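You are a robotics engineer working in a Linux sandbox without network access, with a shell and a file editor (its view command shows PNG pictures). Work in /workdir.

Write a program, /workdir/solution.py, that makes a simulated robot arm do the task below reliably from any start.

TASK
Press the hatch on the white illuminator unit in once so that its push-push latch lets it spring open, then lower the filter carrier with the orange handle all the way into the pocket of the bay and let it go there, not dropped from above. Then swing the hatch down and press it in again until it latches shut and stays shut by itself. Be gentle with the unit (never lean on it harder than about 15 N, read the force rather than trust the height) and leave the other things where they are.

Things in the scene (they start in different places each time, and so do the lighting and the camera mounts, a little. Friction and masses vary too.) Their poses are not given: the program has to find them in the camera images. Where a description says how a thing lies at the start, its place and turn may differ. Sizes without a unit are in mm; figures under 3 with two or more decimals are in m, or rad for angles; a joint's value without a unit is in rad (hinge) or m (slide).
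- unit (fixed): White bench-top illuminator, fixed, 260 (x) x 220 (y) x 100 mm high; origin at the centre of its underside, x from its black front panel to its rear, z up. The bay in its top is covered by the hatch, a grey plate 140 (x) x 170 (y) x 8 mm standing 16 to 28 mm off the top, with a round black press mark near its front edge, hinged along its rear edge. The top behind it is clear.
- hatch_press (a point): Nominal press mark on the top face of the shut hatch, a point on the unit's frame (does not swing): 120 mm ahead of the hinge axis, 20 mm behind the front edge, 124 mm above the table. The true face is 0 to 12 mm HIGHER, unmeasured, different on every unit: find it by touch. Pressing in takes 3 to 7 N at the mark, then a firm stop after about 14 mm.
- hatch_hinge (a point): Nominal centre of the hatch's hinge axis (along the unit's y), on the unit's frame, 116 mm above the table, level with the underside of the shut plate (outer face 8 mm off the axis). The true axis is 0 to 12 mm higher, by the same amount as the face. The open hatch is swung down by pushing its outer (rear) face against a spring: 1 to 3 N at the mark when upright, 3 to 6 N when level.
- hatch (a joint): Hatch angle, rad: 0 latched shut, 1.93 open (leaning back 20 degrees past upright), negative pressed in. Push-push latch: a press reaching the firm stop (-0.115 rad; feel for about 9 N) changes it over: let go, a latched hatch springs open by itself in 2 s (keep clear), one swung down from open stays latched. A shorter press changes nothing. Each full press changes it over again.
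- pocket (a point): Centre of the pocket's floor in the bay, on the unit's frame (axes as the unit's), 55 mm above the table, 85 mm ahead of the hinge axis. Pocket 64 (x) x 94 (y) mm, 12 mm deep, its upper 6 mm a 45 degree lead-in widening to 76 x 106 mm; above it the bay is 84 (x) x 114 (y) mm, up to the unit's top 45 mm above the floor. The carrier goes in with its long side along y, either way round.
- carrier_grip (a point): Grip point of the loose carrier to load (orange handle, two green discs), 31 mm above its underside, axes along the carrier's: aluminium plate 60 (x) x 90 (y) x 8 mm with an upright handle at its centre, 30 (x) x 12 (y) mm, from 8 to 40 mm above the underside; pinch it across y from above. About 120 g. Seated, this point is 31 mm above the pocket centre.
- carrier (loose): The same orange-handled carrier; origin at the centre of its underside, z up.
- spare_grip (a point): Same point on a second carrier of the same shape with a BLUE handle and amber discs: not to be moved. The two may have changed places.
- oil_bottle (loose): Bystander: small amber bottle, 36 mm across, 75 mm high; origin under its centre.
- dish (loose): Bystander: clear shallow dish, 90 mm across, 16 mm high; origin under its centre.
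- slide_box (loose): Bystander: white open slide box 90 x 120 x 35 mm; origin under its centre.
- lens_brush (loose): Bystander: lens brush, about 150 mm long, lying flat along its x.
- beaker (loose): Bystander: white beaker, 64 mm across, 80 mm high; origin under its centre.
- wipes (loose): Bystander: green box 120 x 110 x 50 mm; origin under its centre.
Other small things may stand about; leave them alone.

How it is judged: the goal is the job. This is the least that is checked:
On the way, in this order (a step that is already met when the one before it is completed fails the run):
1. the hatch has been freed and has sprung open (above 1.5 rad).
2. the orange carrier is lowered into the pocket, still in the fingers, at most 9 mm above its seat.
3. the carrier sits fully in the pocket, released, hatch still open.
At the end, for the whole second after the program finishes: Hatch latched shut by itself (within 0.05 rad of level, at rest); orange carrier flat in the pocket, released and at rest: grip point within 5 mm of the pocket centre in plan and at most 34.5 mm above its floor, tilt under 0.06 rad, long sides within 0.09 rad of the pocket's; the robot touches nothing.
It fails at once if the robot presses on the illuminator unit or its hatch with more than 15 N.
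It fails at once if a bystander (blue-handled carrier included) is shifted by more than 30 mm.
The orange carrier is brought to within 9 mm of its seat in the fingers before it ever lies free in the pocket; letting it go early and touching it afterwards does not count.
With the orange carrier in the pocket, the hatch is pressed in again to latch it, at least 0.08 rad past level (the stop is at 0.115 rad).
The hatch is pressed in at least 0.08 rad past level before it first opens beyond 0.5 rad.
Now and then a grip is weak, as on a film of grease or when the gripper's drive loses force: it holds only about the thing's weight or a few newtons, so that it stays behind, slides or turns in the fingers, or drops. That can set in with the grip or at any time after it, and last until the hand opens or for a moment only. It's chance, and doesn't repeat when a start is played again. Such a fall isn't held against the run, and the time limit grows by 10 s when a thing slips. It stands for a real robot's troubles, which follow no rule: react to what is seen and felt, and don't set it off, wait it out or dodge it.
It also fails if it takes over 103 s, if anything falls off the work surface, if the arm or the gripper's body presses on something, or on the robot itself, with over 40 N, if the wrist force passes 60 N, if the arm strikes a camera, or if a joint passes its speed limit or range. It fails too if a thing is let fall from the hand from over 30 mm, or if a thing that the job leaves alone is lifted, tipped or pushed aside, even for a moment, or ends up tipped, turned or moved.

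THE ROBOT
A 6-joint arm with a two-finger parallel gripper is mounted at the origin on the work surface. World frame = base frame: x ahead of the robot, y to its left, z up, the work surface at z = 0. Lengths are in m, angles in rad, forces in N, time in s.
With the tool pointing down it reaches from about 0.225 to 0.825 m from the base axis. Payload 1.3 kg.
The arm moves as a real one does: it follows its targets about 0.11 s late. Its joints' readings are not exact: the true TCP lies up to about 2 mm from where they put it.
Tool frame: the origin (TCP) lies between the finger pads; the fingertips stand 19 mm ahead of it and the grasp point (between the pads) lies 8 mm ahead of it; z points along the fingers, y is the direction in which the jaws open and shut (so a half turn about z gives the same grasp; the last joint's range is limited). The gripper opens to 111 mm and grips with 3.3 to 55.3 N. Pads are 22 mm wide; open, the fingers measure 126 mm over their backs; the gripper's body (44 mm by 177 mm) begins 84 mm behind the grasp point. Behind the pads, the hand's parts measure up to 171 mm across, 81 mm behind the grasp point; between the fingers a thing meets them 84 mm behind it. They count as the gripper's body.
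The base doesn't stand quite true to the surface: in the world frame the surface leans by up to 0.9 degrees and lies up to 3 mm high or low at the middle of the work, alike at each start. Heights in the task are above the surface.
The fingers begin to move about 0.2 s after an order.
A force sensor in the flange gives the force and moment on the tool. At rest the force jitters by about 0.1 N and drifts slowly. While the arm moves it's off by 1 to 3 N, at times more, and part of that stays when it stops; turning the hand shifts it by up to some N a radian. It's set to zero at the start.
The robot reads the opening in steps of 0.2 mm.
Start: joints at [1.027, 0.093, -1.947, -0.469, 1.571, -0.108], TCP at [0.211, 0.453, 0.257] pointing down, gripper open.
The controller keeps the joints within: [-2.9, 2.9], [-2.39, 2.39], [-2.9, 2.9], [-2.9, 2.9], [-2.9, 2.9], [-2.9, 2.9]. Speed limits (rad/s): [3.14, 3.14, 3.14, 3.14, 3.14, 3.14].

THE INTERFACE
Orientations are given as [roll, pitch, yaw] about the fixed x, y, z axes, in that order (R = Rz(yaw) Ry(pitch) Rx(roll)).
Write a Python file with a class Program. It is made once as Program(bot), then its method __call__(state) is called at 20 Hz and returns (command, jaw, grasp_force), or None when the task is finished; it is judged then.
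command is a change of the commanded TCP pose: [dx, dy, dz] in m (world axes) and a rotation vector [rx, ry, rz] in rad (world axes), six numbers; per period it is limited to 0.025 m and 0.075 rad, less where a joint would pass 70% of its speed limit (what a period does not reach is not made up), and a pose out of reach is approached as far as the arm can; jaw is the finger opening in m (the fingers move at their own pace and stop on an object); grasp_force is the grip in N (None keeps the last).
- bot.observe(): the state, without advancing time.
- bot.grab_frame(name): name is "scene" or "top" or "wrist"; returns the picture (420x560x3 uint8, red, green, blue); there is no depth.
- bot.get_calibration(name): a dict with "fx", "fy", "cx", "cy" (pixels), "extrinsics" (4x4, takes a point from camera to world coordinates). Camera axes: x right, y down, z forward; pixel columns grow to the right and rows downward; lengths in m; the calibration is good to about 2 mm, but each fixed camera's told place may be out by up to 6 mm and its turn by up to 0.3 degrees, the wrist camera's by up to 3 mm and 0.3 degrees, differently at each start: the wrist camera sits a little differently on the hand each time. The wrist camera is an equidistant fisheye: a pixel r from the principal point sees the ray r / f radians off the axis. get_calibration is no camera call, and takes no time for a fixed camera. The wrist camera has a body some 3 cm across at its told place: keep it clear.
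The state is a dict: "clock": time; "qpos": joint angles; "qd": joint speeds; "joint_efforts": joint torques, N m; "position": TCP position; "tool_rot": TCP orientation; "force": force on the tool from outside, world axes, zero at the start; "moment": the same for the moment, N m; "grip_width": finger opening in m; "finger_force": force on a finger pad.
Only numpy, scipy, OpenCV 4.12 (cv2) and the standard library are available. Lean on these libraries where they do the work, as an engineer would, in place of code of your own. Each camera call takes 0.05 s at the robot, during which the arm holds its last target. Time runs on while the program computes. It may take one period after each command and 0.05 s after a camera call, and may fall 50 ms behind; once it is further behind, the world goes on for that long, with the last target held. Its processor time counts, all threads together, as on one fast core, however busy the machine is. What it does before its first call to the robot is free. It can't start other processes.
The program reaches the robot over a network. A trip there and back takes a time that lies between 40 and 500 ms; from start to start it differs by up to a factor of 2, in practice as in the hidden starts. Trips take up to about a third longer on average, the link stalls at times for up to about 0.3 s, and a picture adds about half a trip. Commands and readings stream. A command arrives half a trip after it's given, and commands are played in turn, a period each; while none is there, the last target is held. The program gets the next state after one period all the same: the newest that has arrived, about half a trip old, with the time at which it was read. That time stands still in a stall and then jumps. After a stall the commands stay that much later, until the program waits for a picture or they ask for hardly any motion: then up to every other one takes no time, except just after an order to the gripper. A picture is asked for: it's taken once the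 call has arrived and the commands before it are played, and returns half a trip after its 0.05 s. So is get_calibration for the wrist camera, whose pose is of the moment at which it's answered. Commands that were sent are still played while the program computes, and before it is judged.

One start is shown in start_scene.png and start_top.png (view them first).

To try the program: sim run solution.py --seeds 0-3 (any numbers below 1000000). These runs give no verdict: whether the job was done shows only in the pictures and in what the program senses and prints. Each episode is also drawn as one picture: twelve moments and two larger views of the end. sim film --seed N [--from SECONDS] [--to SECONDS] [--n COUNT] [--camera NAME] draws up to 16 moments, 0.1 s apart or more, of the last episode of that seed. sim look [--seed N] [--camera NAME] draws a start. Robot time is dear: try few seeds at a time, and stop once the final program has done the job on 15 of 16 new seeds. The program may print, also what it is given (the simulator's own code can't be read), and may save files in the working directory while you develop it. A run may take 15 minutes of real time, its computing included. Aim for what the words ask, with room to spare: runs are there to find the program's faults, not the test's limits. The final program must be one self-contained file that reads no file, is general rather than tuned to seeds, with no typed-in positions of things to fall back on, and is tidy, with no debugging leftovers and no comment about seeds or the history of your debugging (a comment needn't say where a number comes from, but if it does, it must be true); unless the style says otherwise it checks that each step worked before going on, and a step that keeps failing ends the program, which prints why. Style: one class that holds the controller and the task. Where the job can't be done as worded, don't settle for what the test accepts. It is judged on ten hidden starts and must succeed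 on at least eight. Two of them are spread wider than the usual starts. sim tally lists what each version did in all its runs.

View /workdir/start_scene.png

View /workdir/start_top.png

```bash
cd /workdir; ls -la; sim --help; nproc; python3 -V
```

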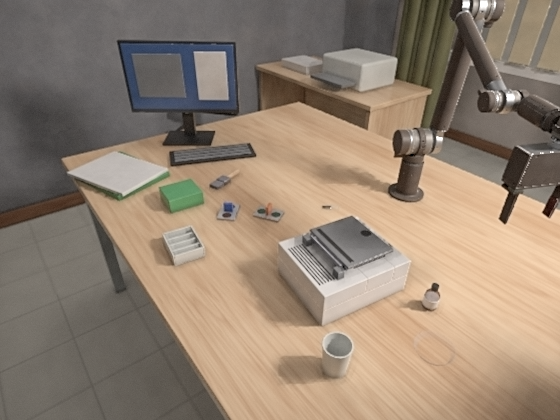

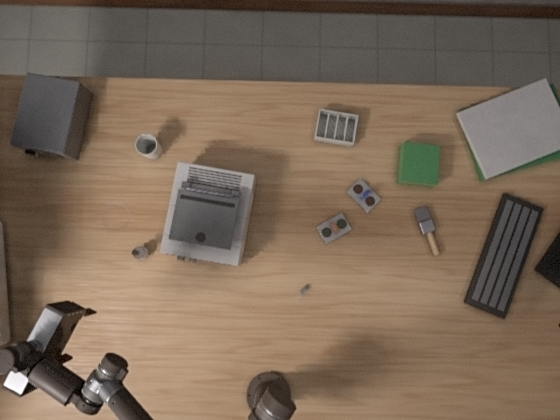

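```text
total 624
drwxr-xr-x  3 agent agent   4096 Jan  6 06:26 .
drwxr-xr-x 23 root  root    4096 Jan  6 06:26 ..
drwxr-xr-x  2 agent agent   4096 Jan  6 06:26 pics
-rw-r--r--  1 agent agent 316528 Jan  1  1970 start_scene.png
-rw-r--r--  1 agent agent 304384 Jan  1  1970 start_top.png
usage: sim [-h] {run,look,film,tally} ...

positional arguments:
  {run,look,film,tally}

options:
  -h, --help            show this help message and exit
4
Python 3.13.15
```

```bash
cd /workdir; for c in run look film tally; do sim $c --help; done; ls pics; sim tally; for s in 1 2 3 4 5 6 7 8; do sim look --seed $s --camera top; done; sim look --seed 1 --camera wrist; ls pics
```

```text
usage: sim run [-h] [--seeds SEEDS] [--film] program

positional arguments:
  program

options:
  -h, --help     show this help message and exit
  --seeds SEEDS
  --film
usage: sim look [-h] [--seed SEED] [--camera CAMERA]

options:
  -h, --help       show this help message and exit
  --seed SEED
  --camera CAMERA
usage: sim film [-h] [--seed SEED] [--from START] [--to STOP] [--n N]
                [--camera CAMERA]

options:
  -h, --help       show this help message and exit
  --seed SEED
  --from START
  --to STOP
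  --n N
  --camera CAMERA
usage: sim tally [-h] [program]

positional arguments:
  program

options:
  -h, --help  show this help message and exit
no runs yet
picture: /workdir/pics/look_1.png
picture: /workdir/pics/look_2.png
picture: /workdir/pics/look_3.png
picture: /workdir/pics/look_4.png
picture: /workdir/pics/look_5.png
picture: /workdir/pics/look_6.png
picture: /workdir/pics/look_7.png
picture: /workdir/pics/look_8.png
picture: /workdir/pics/look_9.png
look_1.png
look_2.png
look_3.png
look_4.png
look_5.png
look_6.png
look_7.png
look_8.png
look_9.png
```

```bash
cd /workdir; python3 -c "
import cv2,numpy as np
im=[cv2.imread(f'pics/look_{i}.png') for i in range(1,10)]
print([i.shape for i in im])
cv2.imwrite('m.png',np.vstack([np.hstack(im[i*3:i*3+3]) for i in range(3)]))"
```

View /workdir/m.png

```text
[(420, 560, 3), (420, 560, 3), (420, 560, 3), (420, 560, 3), (420, 560, 3), (420, 560, 3), (420, 560, 3), (420, 560, 3), (420, 560, 3)]
```

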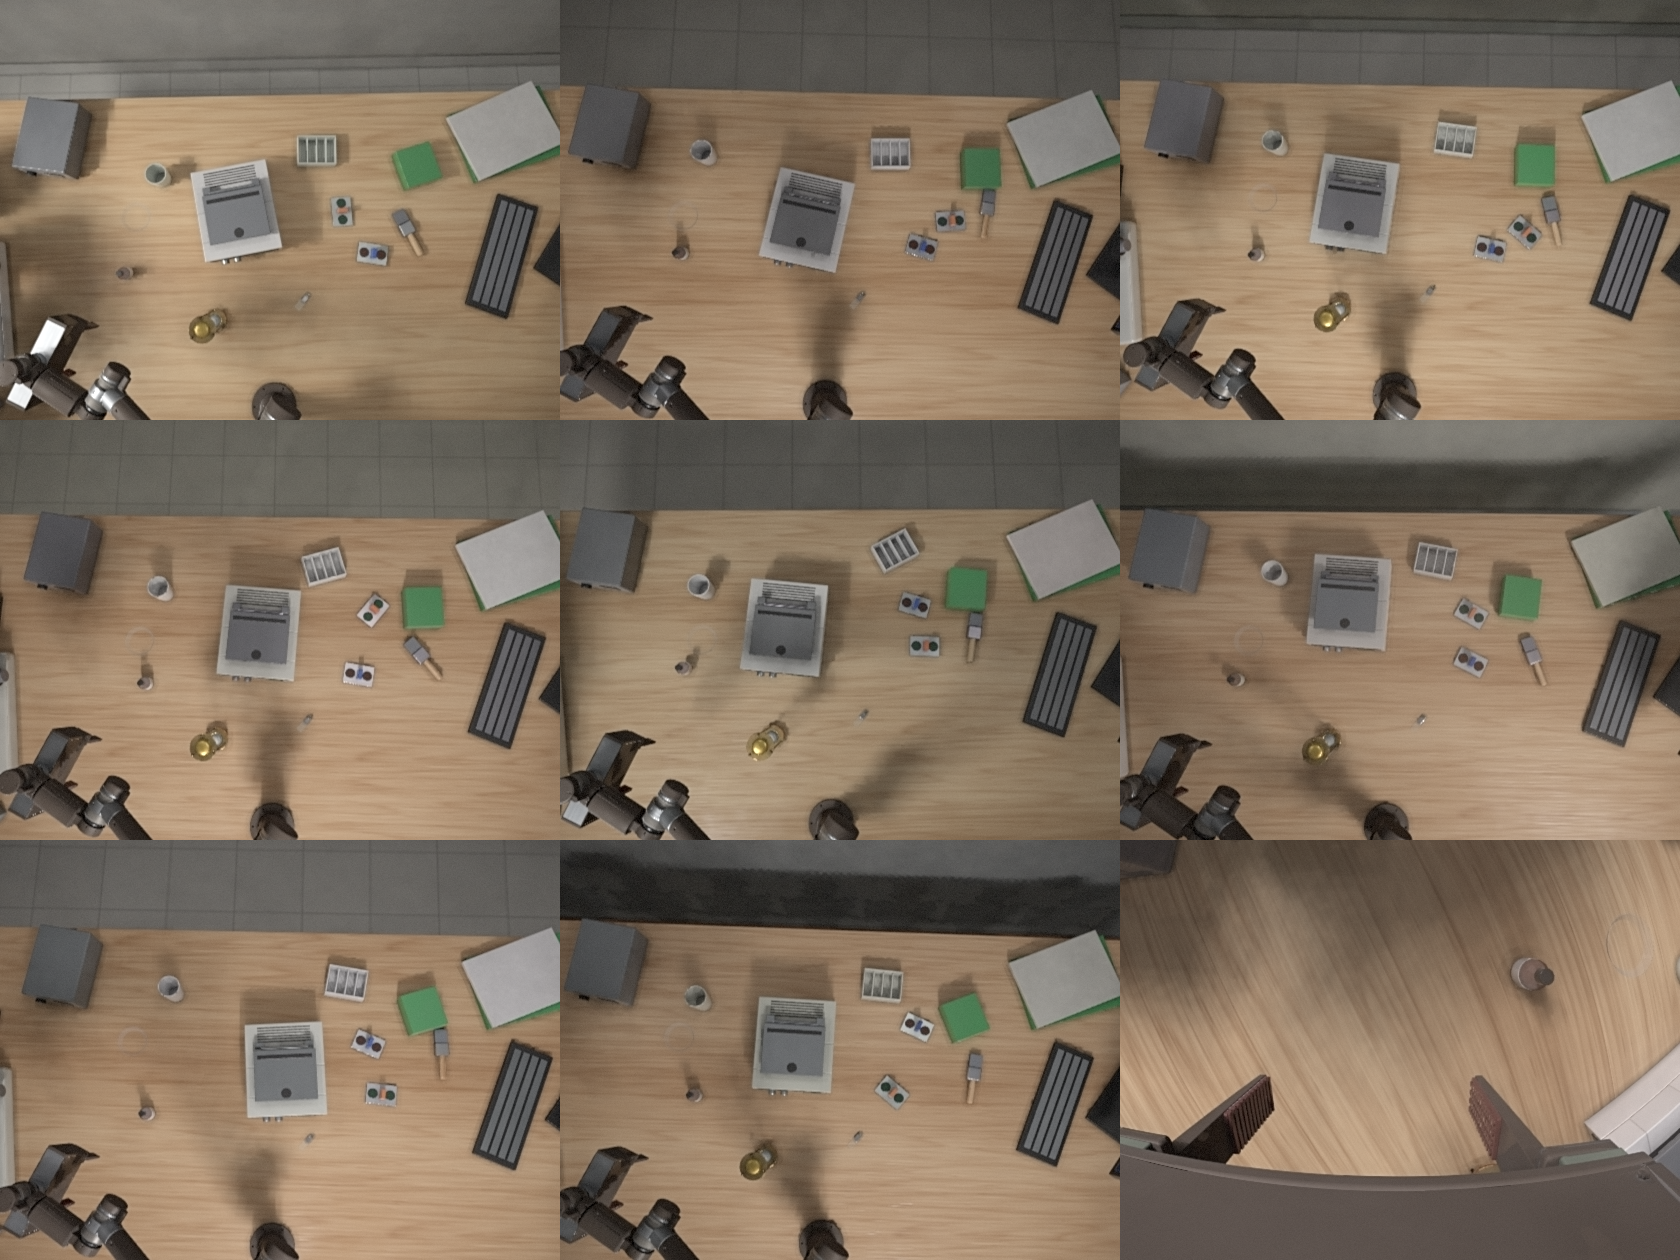

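```bash
cd /workdir; mkdir -p d; cat > p1.py <<'E'
import numpy as np, cv2, pickle, time
np.set_printoptions(precision=4,suppress=True,linewidth=150)
class Program:
    def __init__(s,bot):
        s.bot=bot; s.g=s.run()
        next(s.g)
    def __call__(s,st):
        try: return s.g.send(st)
        except StopIteration: return None
    def run(s):
        b=s.bot
        st=yield
        print(st)
        D={}
        for n in ['top','scene','wrist']:
            t=b.observe()['clock']
            im=b.grab_frame(n); t1=b.observe()['clock']; c=b.get_calibration(n); t2=b.observe()['clock']
            print(n,t,t1,t2,c); D[n]=(im,c)
        D['st']=b.observe()
        pickle.dump(D,open('/workdir/d/p1.pkl','wb'))
        for i in range(40):
            st=yield ([0,0,0.005 if i<10 else 0,0,0,0],0.111 if i<5 else 0,20)
            print(i,round(st['clock'],3),np.array(st['position']),np.array(st['force']),st['grip_width'],st['finger_force'])
E
sim run p1.py --seeds 1; sim look --seed 1 --camera scene
```

```text
seed 1: ran (4.31 s)
  peaks (forces smoothed over 0.04 s; joint_speed as a share of its limit): {'wrist_N': 2.06, 'joint_speed': 0.1}
  printed:
    {'clock': 0.0, 'qpos': array([ 1.0272,  0.104 , -1.9539, -0.4594,  1.5734, -0.1076]), 'qd': array([ 0.0036, -0.0394,  0.0507, -0.0646, -0.003 ,  0.0007]), 'joint_efforts': array([  0.0008, -10.7373,   8.0589,  -1.8343,   0.0068,   0.0071]), 'position': array([0.2086, 0.4501, 0.2474]), 'tool_rot': array([-3.136 ,  0.0273,  1.1348]), 'force': array([0., 0., 0.]), 'moment': array([0.0124, 0.0083, 0.0047]), 'finger_force': 0.0, 'grip_width': 0.1111}
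    top 0.0 0.1917 0.1917 {'fx': 409.5069322119868, 'fy': 409.5069322119868, 'cx': 282.4054554178428, 'cy': 213.99202627784425, 'extrinsics': array([[-0.02  , -0.9897,  0.1415,  0.3755],
           [-0.9998,  0.0212,  0.0069, -0.0363],
           [-0.0098, -0.1413, -0.9899,  1.2509],
           [ 0.    ,  0.    ,  0.    ,  1.    ]])}
    scene 0.1917 0.4583 0.4583 {'fx': 384.61029340143136, 'fy': 384.61029340143136, 'cx': 285.825959772581, 'cy': 213.1228226879117, 'extrinsics': array([[-0.774 ,  0.3538, -0.5251,  1.1117],
           [ 0.6331,  0.4444, -0.6338,  0.6817],
           [ 0.0091, -0.823 , -0.5679,  0.7104],
           [ 0.    ,  0.    ,  0.    ,  1.    ]])}
    wrist 0.4583 0.7167 0.8583 {'fx': 325.19226210127806, 'fy': 325.19226210127806, 'cx': 280.09590153770097, 'cy': 204.4138192467759, 'extrinsics': array([[ 0.906 , -0.4064, -0.118 ,  0.2542],
           [-0.4232, -0.8742, -0.2382,  0.5069],
           [-0.0064,  0.2658, -0.964 ,  0.3902],
           [ 0.    ,  0.    ,  0.    ,  1.    ]])}
    0 0.908 [0.2085 0.4503 0.2474] [-0.0679  0.7367  0.0051] 0.1111 0.0
    1 0.95 [0.2083 0.4497 0.2465] [-0.1875  0.2393 -1.2392] 0.1111 0.0
    2 1.0 [0.2084 0.45   0.2469] [-0.2191  0.1302 -0.1101] 0.1111 0.0
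    3 1.058 [0.2085 0.4501 0.2473] [-0.2605 -0.0781  0.3371] 0.1111 0.0
    4 1.108 [0.2078 0.4488 0.2465] [-0.4199  0.1641 -2.3924] 0.1111 0.0
    5 1.158 [0.2078 0.4488 0.2501] [-0.9017 -0.6133 -2.841 ] 0.1111 0.0
    6 1.208 [0.2088 0.4504 0.2576] [ 0.1065  0.3248 -1.5658] 0.1111 0.0
    7 1.258 [0.2097 0.4516 0.2654] [ 0.0828  0.7538 -0.5724] 0.1111 0.0
    8 1.308 [0.21   0.4521 0.2722] [-0.3655  0.5134  0.6385] 0.1111 0.0
    9 1.35 [0.2101 0.4523 0.2771] [-0.1036 -0.1495 -0.2352] 0.1111 0.0
    10 1.408 [0.21   0.4522 0.283 ] [ 0.3363  0.0948 -0.8802] 0.1111 0.0
    11 1.458 [0.21   0.4521 0.288 ] [ 0.2048  0.7606 -1.3008] 0.1111 0.0
    12 1.5 [0.2101 0.4522 0.2922] [-0.0826 -0.154  -0.9102] 0.108474 0.0
    13 1.558 [0.2101 0.4523 0.2981] [-0.3189  0.1743 -0.4855] 0.101202 0.0
    14 1.608 [0.2105 0.4528 0.3024] [-0.3873  0.9894 -0.65  ] 0.093728 0.0
    15 1.658 [0.2107 0.453  0.3044] [-0.0548  0.3257 -0.5012] 0.086052 0.0
    16 1.708 [0.2106 0.4528 0.3048] [-0.1448 -0.1041 -0.8859] 0.07817400000000001 0.0
    17 1.758 [0.2106 0.4526 0.3049] [-0.3476 -0.1483 -0.8935] 0.070296 0.0
    18 1.8 [0.2106 0.4527 0.3053] [-0.3539  0.0889 -0.5309] 0.06363 0.0
    19 1.858 [0.2107 0.4528 0.3058] [-0.363   0.1215 -0.395 ] 0.054338000000000004 0.0
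    20 1.9 [0.2108 0.4529 0.3061] [ 0.0425 -0.0282 -0.615 ] 0.047672 0.0
    21 1.958 [0.2108 0.4529 0.3064] [-0.1388 -0.2472 -0.6451] 0.03838 0.0
    22 2.008 [0.2109 0.4529 0.3067] [ 0.0334 -0.1144 -0.8658] 0.030502 0.0
    23 2.058 [0.2109 0.453  0.3068] [-0.3037  0.0041 -0.6937] 0.022422 0.0
    24 2.108 [0.2109 0.453  0.307 ] [-0.2328  0.2324 -0.8873] 0.014544 0.0
    25 2.158 [0.2109 0.453  0.3071] [-0.1909 -0.1364 -0.8845] 0.006666 0.0
    26 2.2 [0.2109 0.453  0.3071] [-0.129  -0.0877 -0.861 ] 0.0028280000000000002 0.0
    27 2.258 [0.2109 0.453  0.3072] [-0.1832  0.0808 -0.6309] 0.000808 0.0
    28 2.308 [0.2109 0.453  0.3072] [-0.11    0.1088 -0.7112] 0.000404 0.0
    29 2.358 [0.2109 0.453  0.3072] [-0.161  -0.0835 -0.665 ] 0.000404 0.0
    30 2.408 [0.2109 0.4531 0.3073] [-0.184  -0.0185 -0.8286] 0.000404 0.0
    31 2.458 [0.2109 0.4531 0.3073] [-0.3089  0.0804 -0.8649] 0.000404 0.0
    32 2.508 [0.2109 0.453  0.3073] [-0.322   0.2061 -0.8737] 0.000404 0.0
    33 2.558 [0.2109 0.4531 0.3073] [-0.2598  0.1965 -0.898 ] 0.000404 0.0
    34 2.608 [0.211  0.4531 0.3073] [-0.2584  0.2399 -0.8825] 0.000404 0.0
    35 2.658 [0.211  0.4531 0.3073] [-0.2551 -0.0429 -0.8879] 0.000404 0.0
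    36 2.708 [0.211  0.4531 0.3073] [-0.2432 -0.0134 -0.7201] 0.000404 0.0
    37 2.75 [0.211  0.4531 0.3073] [-0.0782  0.0059 -0.8904] 0.000404 0.0
    38 2.808 [0.211  0.4531 0.3073] [-0.1935  0.1065 -0.7886] 0.000404 0.0
    39 2.858 [0.211  0.4531 0.3073] [-0.3307  0.1712 -1.1634] 0.000404 0.0
seed 1 drawn, picture: /workdir/pics/film_1_1.png
1 run
picture: /workdir/pics/look_10.png
```

```bash
cd /workdir; cat > p2.py <<'E'
import numpy as np, cv2, pickle, time
from scipy.spatial.transform import Rotation as Rot
np.set_printoptions(precision=4,suppress=True,linewidth=150)
def down(y): return Rot.from_euler('xyz',[np.pi,0,y])
class Program:
    def __init__(s,bot):
        s.bot=bot; s.g=s.run(); s.log=[]
        next(s.g)
    def __call__(s,st):
        s.st=st
        try:
            r=s.g.send(st); s.log.append((st,s.p.copy(),s.R.as_rotvec())); return r
        except StopIteration:
            pickle.dump((s.D,s.log),open('/workdir/d/p2.pkl','wb')); return None
    def move(s,p,yaw,v=0.3):
        p0=s.p.copy();R0=s.R; rv=(down(yaw)*R0.inv()).as_rotvec(); p=np.array(p)
        n=int(max(np.linalg.norm(p-p0)/v,np.linalg.norm(rv)/0.8,0.3)*1.5*20)+1
        for i in range(1,n+1):
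            u=i/n;u=u*u*(3-2*u)
            pn=p0+(p-p0)*u;Rn=Rot.from_rotvec(rv*u)*R0
            c=np.r_[pn-s.p,(Rn*s.R.inv()).as_rotvec()];s.p=pn;s.R=Rn
            yield (c,s.jaw,20)
        yield from s.wait(1.0)
        print(s.st['clock'],s.p,s.st['position']-s.p,s.st['tool_rot'],s.st['force'],s.st['qpos'])
    def wait(s,t):
        for i in range(int(t*20)): yield (np.zeros(6),s.jaw,20)
    def snap(s,n='wrist'):
        im=s.bot.grab_frame(n);c=s.bot.get_calibration(n);s.D.append((im,c,s.bot.observe()))
        cv2.imwrite(f'/workdir/d/p2_{len(s.D)}.png',im[...,::-1])
    def run(s):
        st=yield
        s.D=[];s.p=np.array([.211,.453,.257]);s.R=down(1.135);s.jaw=0.111
        s.snap('top');c=s.D[0][1]
        def bp(u,v,z):
            T=c['extrinsics'];d=T[:3,:3]@[(u-c['cx'])/c['fx'],(v-c['cy'])/c['fy'],1];return T[:3,3]+d*(z-T[2,3])/d[2]
        m=bp(239,231,.13);k=bp(342,211,.03);print(m,k)
        yield from s.move([.42,.3,.33],0.6)
        yield from s.move([m[0],m[1],.30],0.15);s.snap()
        yield from s.move([m[0],m[1],.22],0.15);s.snap()
        s.jaw=0
        yield from s.move([m[0],m[1],.17],0.15);s.snap();s.snap('scene')
        s.jaw=.06
        yield from s.move([m[0],m[1],.22],0.15)
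        yield from s.move([k[0],k[1],.2],0);s.snap()
        yield from s.move([k[0],k[1],.10],0);s.snap()
        yield from s.move([k[0],k[1],.10],-1.5);s.snap()
E
sim run p2.py --seeds 1; python3 -c "
import cv2,numpy as np
im=[cv2.imread(f'd/p2_{i}.png') for i in range(1,9)];im.append(cv2.imread('pics/look_10.png'))
cv2.imwrite('m.png',np.vstack([np.hstack(im[i*3:i*3+3]) for i in range(3)]))"
```

View /workdir/m.png

```text
seed 1: ran (21.22 s)
  peaks (forces smoothed over 0.04 s; joint_speed as a share of its limit): {'wrist_N': 2.67, 'joint_speed': 0.25}
  printed:
    [0.491  0.0918 0.13  ] [ 0.5552 -0.2074  0.03  ]
    2.5417 [0.42 0.3  0.33] [0.0001 0.     0.0004] [-3.1409  0.0005  0.5994] [-2.7407 -0.6217 -0.7161] [ 0.5157  0.0676 -1.7437 -0.24    1.5714 -0.0836]
    4.6917 [0.491  0.0918 0.3   ] [0.0001 0.0003 0.0005] [-3.1408 -0.0001  0.1499] [-4.795  -0.5815 -0.6708] [ 0.0775  0.0485 -1.857  -0.3347  1.5716 -0.0725]
    6.5917 [0.491  0.0918 0.22  ] [0.     0.0003 0.0005] [-3.1415 -0.0001  0.1499] [-4.7258 -0.3679 -0.7114] [ 0.0776  0.1413 -2.0178 -0.5885  1.5709 -0.0723]
    8.5083 [0.491  0.0918 0.17  ] [-0.      0.0002  0.0004] [-3.1416  0.0002  0.15  ] [-4.5518 -0.7775 -0.1697] [ 0.0776  0.2271 -2.0973 -0.7534  1.5708 -0.0724]
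    10.6833 [0.491  0.0918 0.22  ] [0.     0.0002 0.0004] [-3.1415  0.0002  0.1499] [-4.5242 -0.6394 -0.6981] [ 0.0776  0.1415 -2.0178 -0.5883  1.5709 -0.0723]
    13.225 [ 0.5552 -0.2074  0.2   ] [0.0005 0.0014 0.0005] [-3.1415  0.      0.0021] [-5.1158 -0.3073 -0.4691] [-0.4457  0.3711 -1.7744 -0.5747  1.5709 -0.4478]
    15.1917 [ 0.5552 -0.2074  0.1   ] [0.0001 0.0001 0.0008] [ 3.1414 -0.0004 -0.0003] [-5.2566 -0.4204 -0.4511] [-0.4481  0.5357 -1.8858 -0.8512  1.5708 -0.4478]
    19.45 [ 0.5552 -0.2074  0.1   ] [-0.      0.0001  0.0001] [ 3.1411  0.0002 -1.5005] [-6.9409  5.4407 -0.4229] [-0.4481  0.5368 -1.8859 -0.8513  1.5707  1.0525]
seed 1 drawn, picture: /workdir/pics/film_2_1.png
1 run
```

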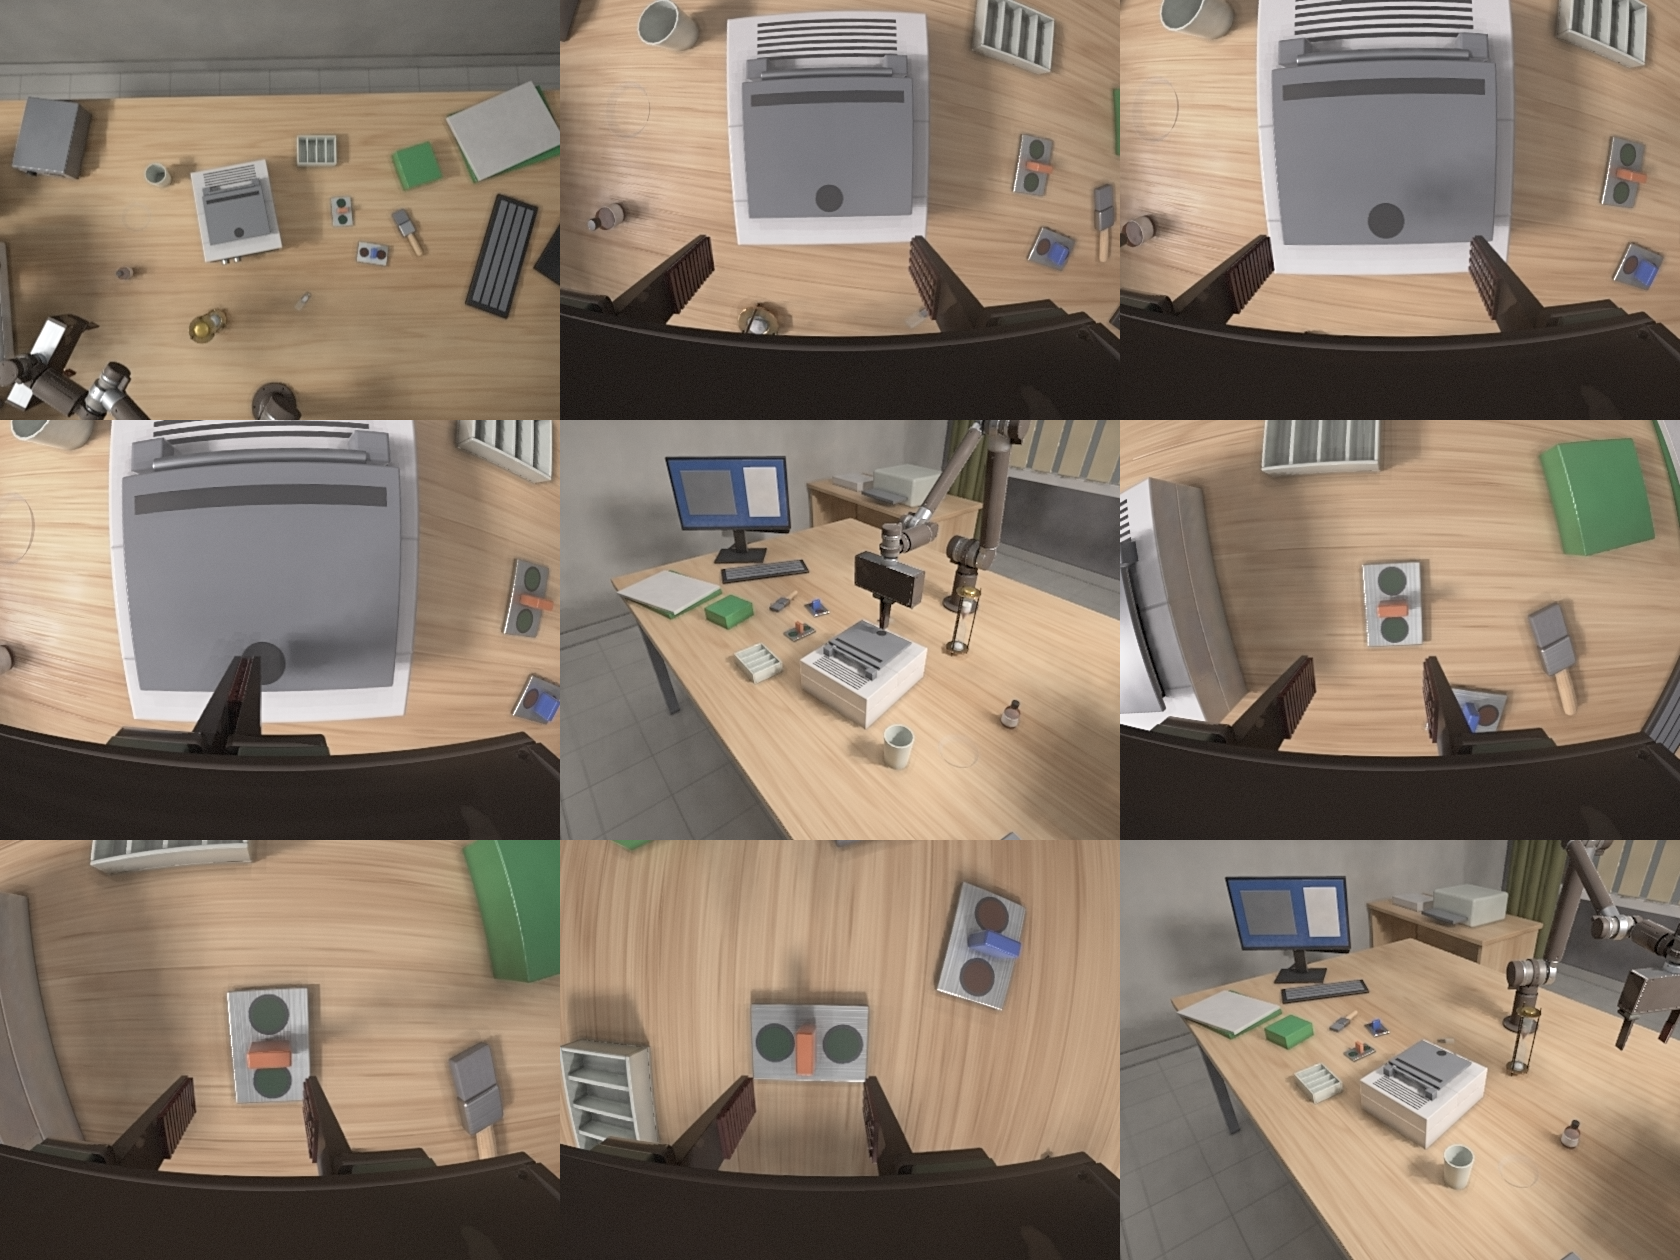

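```bash
cd /workdir; cat > u.py <<'E'
import numpy as np, cv2, pickle
from scipy.spatial.transform import Rotation as Rot
np.set_printoptions(precision=4,suppress=True,linewidth=150)
def proj(c,P,fish=True):
    T=c['extrinsics'];q=(P-T[:3,3])@T[:3,:3]
    if fish:
        r=np.hypot(q[...,0],q[...,1]);k=np.arctan2(r,q[...,2])/np.maximum(r,1e-9)
    else:k=1/q[...,2]
    return np.stack([c['cx']+c['fx']*k*q[...,0],c['cy']+c['fy']*k*q[...,1]],-1)
def rect(im,c,o,yaw,half,res,fish=True):
    a=np.arange(half,-half-1e-9,-res);X,Y=np.meshgrid(a,a,indexing='ij')
    P=np.stack([o[0]+np.cos(yaw)*X-np.sin(yaw)*Y,o[1]+np.sin(yaw)*X+np.cos(yaw)*Y,X*0+o[2]],-1)
    uv=proj(c,P,fish).astype('f4');return cv2.remap(im,uv,None,cv2.INTER_CUBIC)
E
python3 -c "
from u import *
D,log=pickle.load(open('d/p2.pkl','rb'))
for im,c,st in D[1:4]+D[5:]:
    T=np.eye(4);T[:3,:3]=Rot.from_euler('xyz',st['tool_rot']).as_matrix();T[:3,3]=st['position'];print(np.linalg.inv(T)@c['extrinsics'])
o=[rect(*D[1][:2],[.55,.1,.1],.15,.16,.0004),rect(*D[1][:2],[.55,.1,.13],.15,.16,.0004)]
o2=[rect(*D[2][:2],[.55,.1,.13],.15,.16,.0004),rect(*D[7][:2],[.555,-.207,.008],0,.08,.0002)]
cv2.imwrite('m.png',np.vstack([np.hstack(o),np.hstack(o2)])[...,::-1])
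"
```

View /workdir/m.png

```text
[[-0.001  -0.9714 -0.2376  0.0668]
 [ 1.     -0.0009 -0.0006  0.0166]
 [ 0.0004 -0.2376  0.9714 -0.1456]
 [ 0.      0.      0.      1.    ]]
[[-0.001  -0.9714 -0.2376  0.0668]
 [ 1.     -0.0009 -0.0006  0.0166]
 [ 0.0004 -0.2376  0.9714 -0.1456]
 [ 0.      0.      0.      1.    ]]
[[-0.001  -0.9714 -0.2376  0.0668]
 [ 1.     -0.0009 -0.0006  0.0166]
 [ 0.0004 -0.2376  0.9714 -0.1456]
 [ 0.      0.      0.      1.    ]]
[[-0.001  -0.9714 -0.2376  0.0668]
 [ 1.     -0.0008 -0.0006  0.0166]
 [ 0.0004 -0.2376  0.9714 -0.1456]
 [ 0.      0.      0.      1.    ]]
[[-0.001  -0.9714 -0.2376  0.0668]
 [ 1.     -0.0009 -0.0007  0.0166]
 [ 0.0004 -0.2376  0.9714 -0.1456]
 [ 0.      0.      0.      1.    ]]
[[-0.001  -0.9714 -0.2376  0.0668]
 [ 1.     -0.0008 -0.0006  0.0166]
 [ 0.0004 -0.2376  0.9714 -0.1456]
 [ 0.      0.      0.      1.    ]]
```

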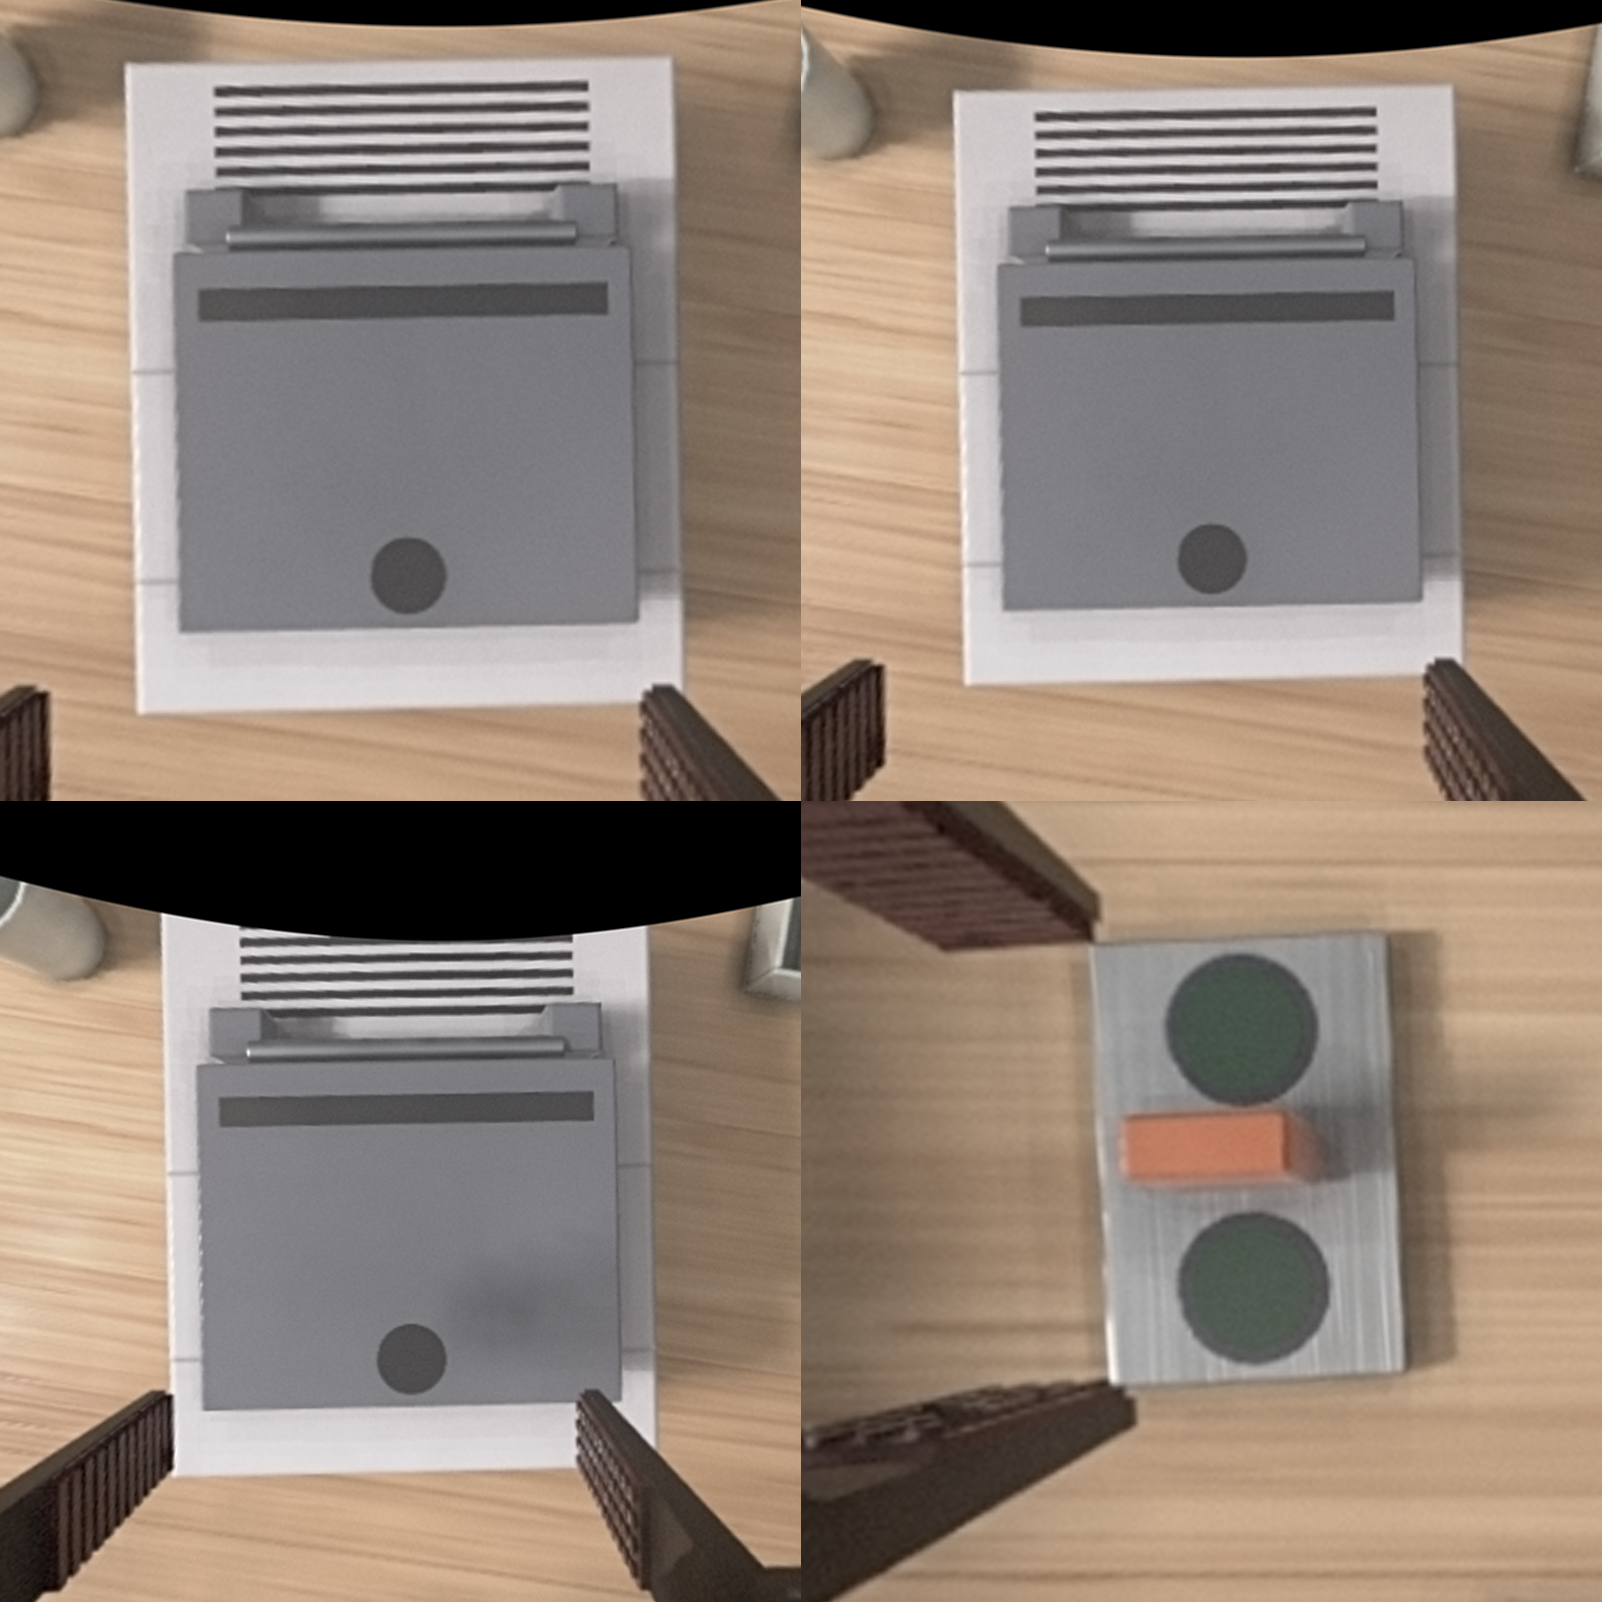

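```bash
cd /workdir; python3 - <<'E'
s=open('p2.py').read().replace('p2','p3')
s=s[:s.index("        s.snap('top');c")]+'''
        s.jaw=0
        m=np.array([.4854,.0866]);yaw=.168;ex=np.array([np.cos(yaw),np.sin(yaw)])
        yield from s.move([.42,.3,.33],0.6)
        yield from s.move([*m,.22],yaw)
        yield from s.move([*m,.162],yaw)
        f0=s.st['force'].copy()
        for i in range(400):
            f=s.st['force']-f0
            if i%2==0 or f[2]>5: print(round(s.st['clock'],2),round(s.p[2],4),s.st['position'],f)
            if f[2]>9:break
            d=-.00035 if f[2]<5 else -.00015
            s.p[2]+=d
            yield ([0,0,d,0,0,0],0,20)
        for i in range(14):
            yield from s.wait(.05);print('hold',round(s.st['clock'],2),round(s.p[2],4),s.st['position'],s.st['force']-f0)
        yield from s.move([*(m-.06*ex),.19],yaw,.2)
        yield from s.wait(1);s.jaw=.06
        s.snap('scene')
        yield from s.move([*(m+.0*ex),.25],yaw);s.snap()
        yield from s.move([*(m+.035*ex),.17],yaw);s.snap()
        k=[.5645,-.2165];ky=-1.53
        yield from s.move([*k,.17],ky)
        s.jaw=.04
        yield from s.move([*k,.037],ky);s.snap()
        s.jaw=0
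        for i in range(16):
            yield from s.wait(.05);print(s.st['grip_width'],s.st['finger_force'],s.st['force'])
        s.snap()
        yield from s.move([*k,.17],ky);s.snap()
        yield from s.move([*(m+.035*ex),.17],yaw);s.snap()
        yield from s.move([*(m+.035*ex),.14],yaw);s.snap();s.snap('scene')
'''
open('p3.py','w').write(s)
E
python3 -c "
from u import *
D,log=pickle.load(open('d/p2.pkl','rb'))
# centres from the rectified views
print(np.array([.555,-.207])+[(400-357)*.0002,(400-447)*.0002])
y=.15;X=(400-558)*.0004*1.0;Y=(400-410.5)*.0004
print(np.array([.55,.1])+[np.cos(y)*X-np.sin(y)*Y,np.sin(y)*X+np.cos(y)*Y])"
sed -i 's/k=\[.5645,-.2165\]/k=[.5636,-.2164]/; s/\[.4854,.0866\]/[.4872,.0863]/' p3.py
sim run p3.py --seeds 1; python3 -c "
import cv2,numpy as np
im=[cv2.imread(f'd/p3_{i}.png') for i in range(1,10)]
cv2.imwrite('m.png',np.vstack([np.hstack(im[i*3:i*3+3]) for i in range(3)]))"
```

View /workdir/m.png

```text
[ 0.5636 -0.2164]
[0.4881 0.0864]
seed 1: ran (35.45 s)
  peaks (forces smoothed over 0.04 s; joint_speed as a share of its limit): {'wrist_N': 13.2, 'joint_speed': 0.24}
  printed:
    2.2833 [0.42 0.3  0.33] [ 0.0001 -0.0001  0.0004] [-3.1406  0.0006  0.599 ] [-2.3181 -0.7559 -0.4759] [ 0.5154  0.0676 -1.7438 -0.2399  1.5717 -0.0836]
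    4.5333 [0.4872 0.0863 0.22  ] [0.0001 0.0003 0.0005] [-3.1409 -0.0001  0.1677] [-4.6915 -0.4394 -0.753 ] [ 0.0668  0.1308 -2.0303 -0.5904  1.5715 -0.1009]
    6.0333 [0.4872 0.0863 0.162 ] [-0.0001  0.0003  0.0004] [-3.1412  0.0002  0.1679] [-4.8988 -0.7953 -0.2305] [ 0.067   0.2331 -2.122  -0.784   1.5712 -0.1009]
    6.03 0.162 [0.4871 0.0866 0.1624] [0. 0. 0.]
    6.12 0.1613 [0.4871 0.0866 0.1625] [ 0.29    0.2684 -0.1311]
    6.23 0.1606 [0.4871 0.0866 0.1624] [ 0.1917  0.3664 -0.2603]
    6.33 0.1599 [0.4873 0.0867 0.1621] [-0.0582  0.5317 -0.3174]
    6.43 0.1592 [0.487  0.0866 0.1611] [ 0.4026  0.6627 -0.0523]
    6.53 0.1585 [0.4871 0.0866 0.1605] [ 0.3593  0.334  -0.2468]
    6.63 0.1578 [0.4872 0.0865 0.1598] [ 0.6051  0.3351 -0.1475]
    6.73 0.1571 [0.4872 0.0865 0.1592] [0.2779 0.0645 0.0659]
    6.83 0.1564 [0.4872 0.0865 0.1586] [ 0.4274  0.3598 -0.3727]
    6.93 0.1557 [0.4873 0.0865 0.1579] [ 0.3352  0.4551 -0.2295]
    7.03 0.155 [0.4873 0.0865 0.1572] [ 0.8499  0.2987 -0.1453]
    7.13 0.1543 [0.4873 0.0865 0.1565] [0.3801 0.3529 0.2025]
    7.23 0.1536 [0.4873 0.0865 0.1558] [ 0.4658 -0.0693 -0.2121]
    7.33 0.1529 [0.4873 0.0865 0.1551] [ 0.2324  0.1147 -0.036 ]
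    7.43 0.1522 [0.4873 0.0865 0.1544] [0.442  0.1478 0.1702]
    7.53 0.1515 [0.4873 0.0865 0.1537] [ 0.12    0.1278 -0.3056]
    7.63 0.1508 [0.4873 0.0865 0.153 ] [ 0.316   0.3067 -0.1117]
    7.73 0.1501 [0.4873 0.0865 0.1523] [0.4247 0.1965 0.2369]
    7.83 0.1494 [0.4873 0.0868 0.1517] [0.2538 0.2573 0.2574]
    7.93 0.1487 [0.4872 0.0871 0.151 ] [-0.1406  0.095   1.0031]
    8.03 0.148 [0.4872 0.087  0.1503] [0.0271 0.0424 0.8384]
    8.13 0.1473 [0.4871 0.0872 0.1496] [-0.2325  0.1391  1.2239]
    8.23 0.1466 [0.4871 0.0871 0.149 ] [-0.7747  0.3644  1.4217]
    8.33 0.1459 [0.4871 0.0871 0.1483] [-0.9333 -0.1759  1.806 ]
    8.43 0.1452 [0.4871 0.0872 0.1476] [-1.4097  0.1791  2.0286]
    8.53 0.1445 [0.4871 0.0871 0.1469] [-1.7445 -0.08    2.4481]
    8.63 0.1438 [0.487  0.0873 0.1462] [-2.1038  0.0777  2.8677]
    8.73 0.1431 [0.487  0.0873 0.1455] [-1.936  -0.386   2.8027]
    8.82 0.1424 [0.487  0.0873 0.1448] [-2.3959 -0.4626  3.1688]
    8.93 0.1417 [0.487  0.0873 0.1439] [-3.0457 -0.1641  3.2727]
    9.03 0.141 [0.487  0.0873 0.1432] [-2.7281 -0.5426  3.3276]
    9.13 0.1403 [0.487  0.0873 0.1425] [-3.1845 -0.2345  3.6882]
    9.23 0.1396 [0.487  0.0873 0.1417] [-3.1184 -0.1012  3.9682]
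    9.33 0.1389 [0.487  0.0873 0.141 ] [-3.4101 -0.0445  3.8556]
    9.43 0.1382 [0.487  0.0873 0.1403] [-3.4923 -0.0921  3.7487]
    9.53 0.1375 [0.487  0.0873 0.1396] [-3.7578 -0.1921  3.6674]
    9.63 0.1368 [0.487  0.0874 0.1389] [-3.5404 -0.0571  3.6717]
    9.73 0.1361 [0.4871 0.0874 0.1382] [-3.5042 -0.0715  3.8993]
    9.83 0.1354 [0.4871 0.0874 0.1375] [-3.9953 -0.0699  4.1941]
    9.93 0.1347 [0.4871 0.0874 0.1371] [-5.375   0.1868  5.718 ]
    9.98 0.1346 [0.4872 0.0874 0.137 ] [-6.6294  0.0853  6.9107]
    10.03 0.1344 [0.4871 0.0873 0.1366] [-6.1082 -0.243   6.5788]
    10.08 0.1343 [0.4872 0.0874 0.1364] [-6.2951 -0.2367  7.309 ]
    10.13 0.1341 [0.4872 0.0874 0.1362] [-6.9809 -0.3101  7.9082]
    10.18 0.134 [0.4872 0.0874 0.1361] [-7.1879 -0.256   8.3929]
    10.23 0.1338 [0.4872 0.0874 0.136 ] [-7.8282 -0.4885  9.1361]
    hold 10.28 0.1338 [0.4872 0.0874 0.1359] [-7.7408 -0.4871  9.0058]
    hold 10.33 0.1338 [0.4872 0.0874 0.1357] [-7.8068 -0.4367  8.9283]
    hold 10.38 0.1338 [0.4872 0.0874 0.1356] [-7.9648 -0.4733  9.3654]
    hold 10.43 0.1338 [0.4873 0.0874 0.1355] [-8.257  -0.4196  9.9725]
    hold 10.48 0.1338 [0.4873 0.0874 0.1355] [-8.4732 -0.4426 10.0928]
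    hold 10.53 0.1338 [0.4873 0.0874 0.1355] [-8.3995 -0.513   9.8436]
    hold 10.58 0.1338 [0.4872 0.0874 0.1355] [-8.3869 -0.4723  9.9203]
    hold 10.63 0.1338 [0.4873 0.0874 0.1355] [-8.3255 -0.3297  9.692 ]
    hold 10.68 0.1338 [0.4873 0.0874 0.1355] [-8.527  -0.5102  9.8896]
    hold 10.73 0.1338 [0.4873 0.0874 0.1355] [-8.497  -0.4623 10.0225]
    hold 10.78 0.1338 [0.4872 0.0874 0.1355] [-8.462  -0.4876  9.8433]
    hold 10.82 0.1338 [0.4872 0.0874 0.1355] [-8.5558 -0.3819  9.8161]
    hold 10.88 0.1338 [0.4873 0.0874 0.1355] [-8.2016 -0.5469 10.0216]
    hold 10.93 0.1338 [0.4873 0.0874 0.1355] [-8.4717 -0.5659  9.8475]
    12.5833 [0.428  0.0763 0.19  ] [0.0001 0.0002 0.0005] [-3.1415 -0.0001  0.1672] [-4.343  -0.5914 -0.6604] [ 0.0529  0.0449 -2.2398 -0.7141  1.5709 -0.1144]
    15.3583 [0.4872 0.0863 0.25  ] [-0.      0.0003  0.0004] [3.1415 0.0003 0.1682] [-4.6956 -0.8098 -0.6438] [ 0.0673  0.0894 -1.9747 -0.4929  1.5707 -0.101 ]
    17.2583 [0.5217 0.0922 0.17  ] [0.0001 0.0003 0.0007] [ 3.1414 -0.0003  0.1681] [-4.6966 -0.7273 -0.3571] [ 0.0739  0.2887 -2.009  -0.7272  1.5707 -0.0942]
    21.875 [ 0.5636 -0.2164  0.17  ] [0.0001 0.0004 0.0005] [-3.1415  0.0002 -1.5299] [-7.0721  6.015  -0.6426] [-0.455   0.4364 -1.7795 -0.6451  1.571   1.0749]
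    23.575 [ 0.5636 -0.2164  0.037 ] [ 0.0001 -0.0001  0.0008] [-3.1411 -0.0003 -1.5305] [-6.8464  6.148  -0.1927] [-0.4557  0.6814 -1.8815 -0.9926  1.5708  1.0748]
    0.039996000000000004 0.0 [-6.7501  6.2045 -0.3462]
    0.039996000000000004 0.0 [-6.9622  6.1802 -0.5094]
    0.039996000000000004 0.0 [-7.0044  6.1085 -0.3489]
    0.039996000000000004 0.0 [-7.0384  6.1233 -0.0738]
    0.039996000000000004 0.0 [-7.0967  6.151  -0.346 ]
    0.039996000000000004 0.0 [-7.0722  6.1492 -0.2023]
    0.039794 0.0 [-7.0428  6.1617 -0.3339]
    0.035552 0.0 [-7.0951  6.2515 -0.5641]
    0.028886000000000002 0.0 [-7.1248  6.2195 -0.4557]
    0.021412 0.0 [-6.937   6.2778 -0.4305]
    0.013736 1.45504429936409 [-8.2397  7.4695  2.191 ]
    0.011918 19.997218251228333 [-6.307   5.9126 -1.6144]
    0.011918 19.99591827392578 [-7.0653  6.1178 -0.6146]
    0.011918 19.9977645277977 [-7.0812  6.156  -0.3411]
    0.011918 19.99761700630188 [-6.8594  6.1873 -0.7533]
    0.011918 19.997631311416626 [-7.0664  6.3676 -0.8129]
    26.8917 [ 0.5636 -0.2164  0.17  ] [-0.0001  0.0001  0.0003] [ 3.1413  0.0002 -1.5305] [-7.3332  5.9244 -2.1326] [-0.4557  0.4365 -1.7797 -0.6451  1.5708  1.0748]
    31.5083 [0.5217 0.0922 0.17  ] [0.0001 0.0001 0.0012] [ 3.1414 -0.0013  0.1678] [-4.7052 -0.7759 -2.055 ] [ 0.0736  0.2875 -2.0092 -0.7272  1.5707 -0.0943]
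    33.4333 [0.5217 0.0922 0.14  ] [0.0001 0.0006 0.0006] [ 3.1415 -0.0004  0.1686] [-4.7689 -0.7043 -1.661 ] [ 0.0744  0.3459 -2.0462 -0.8217  1.5707 -0.0943]
seed 1 drawn, picture: /workdir/pics/film_3_1.png
1 run
```

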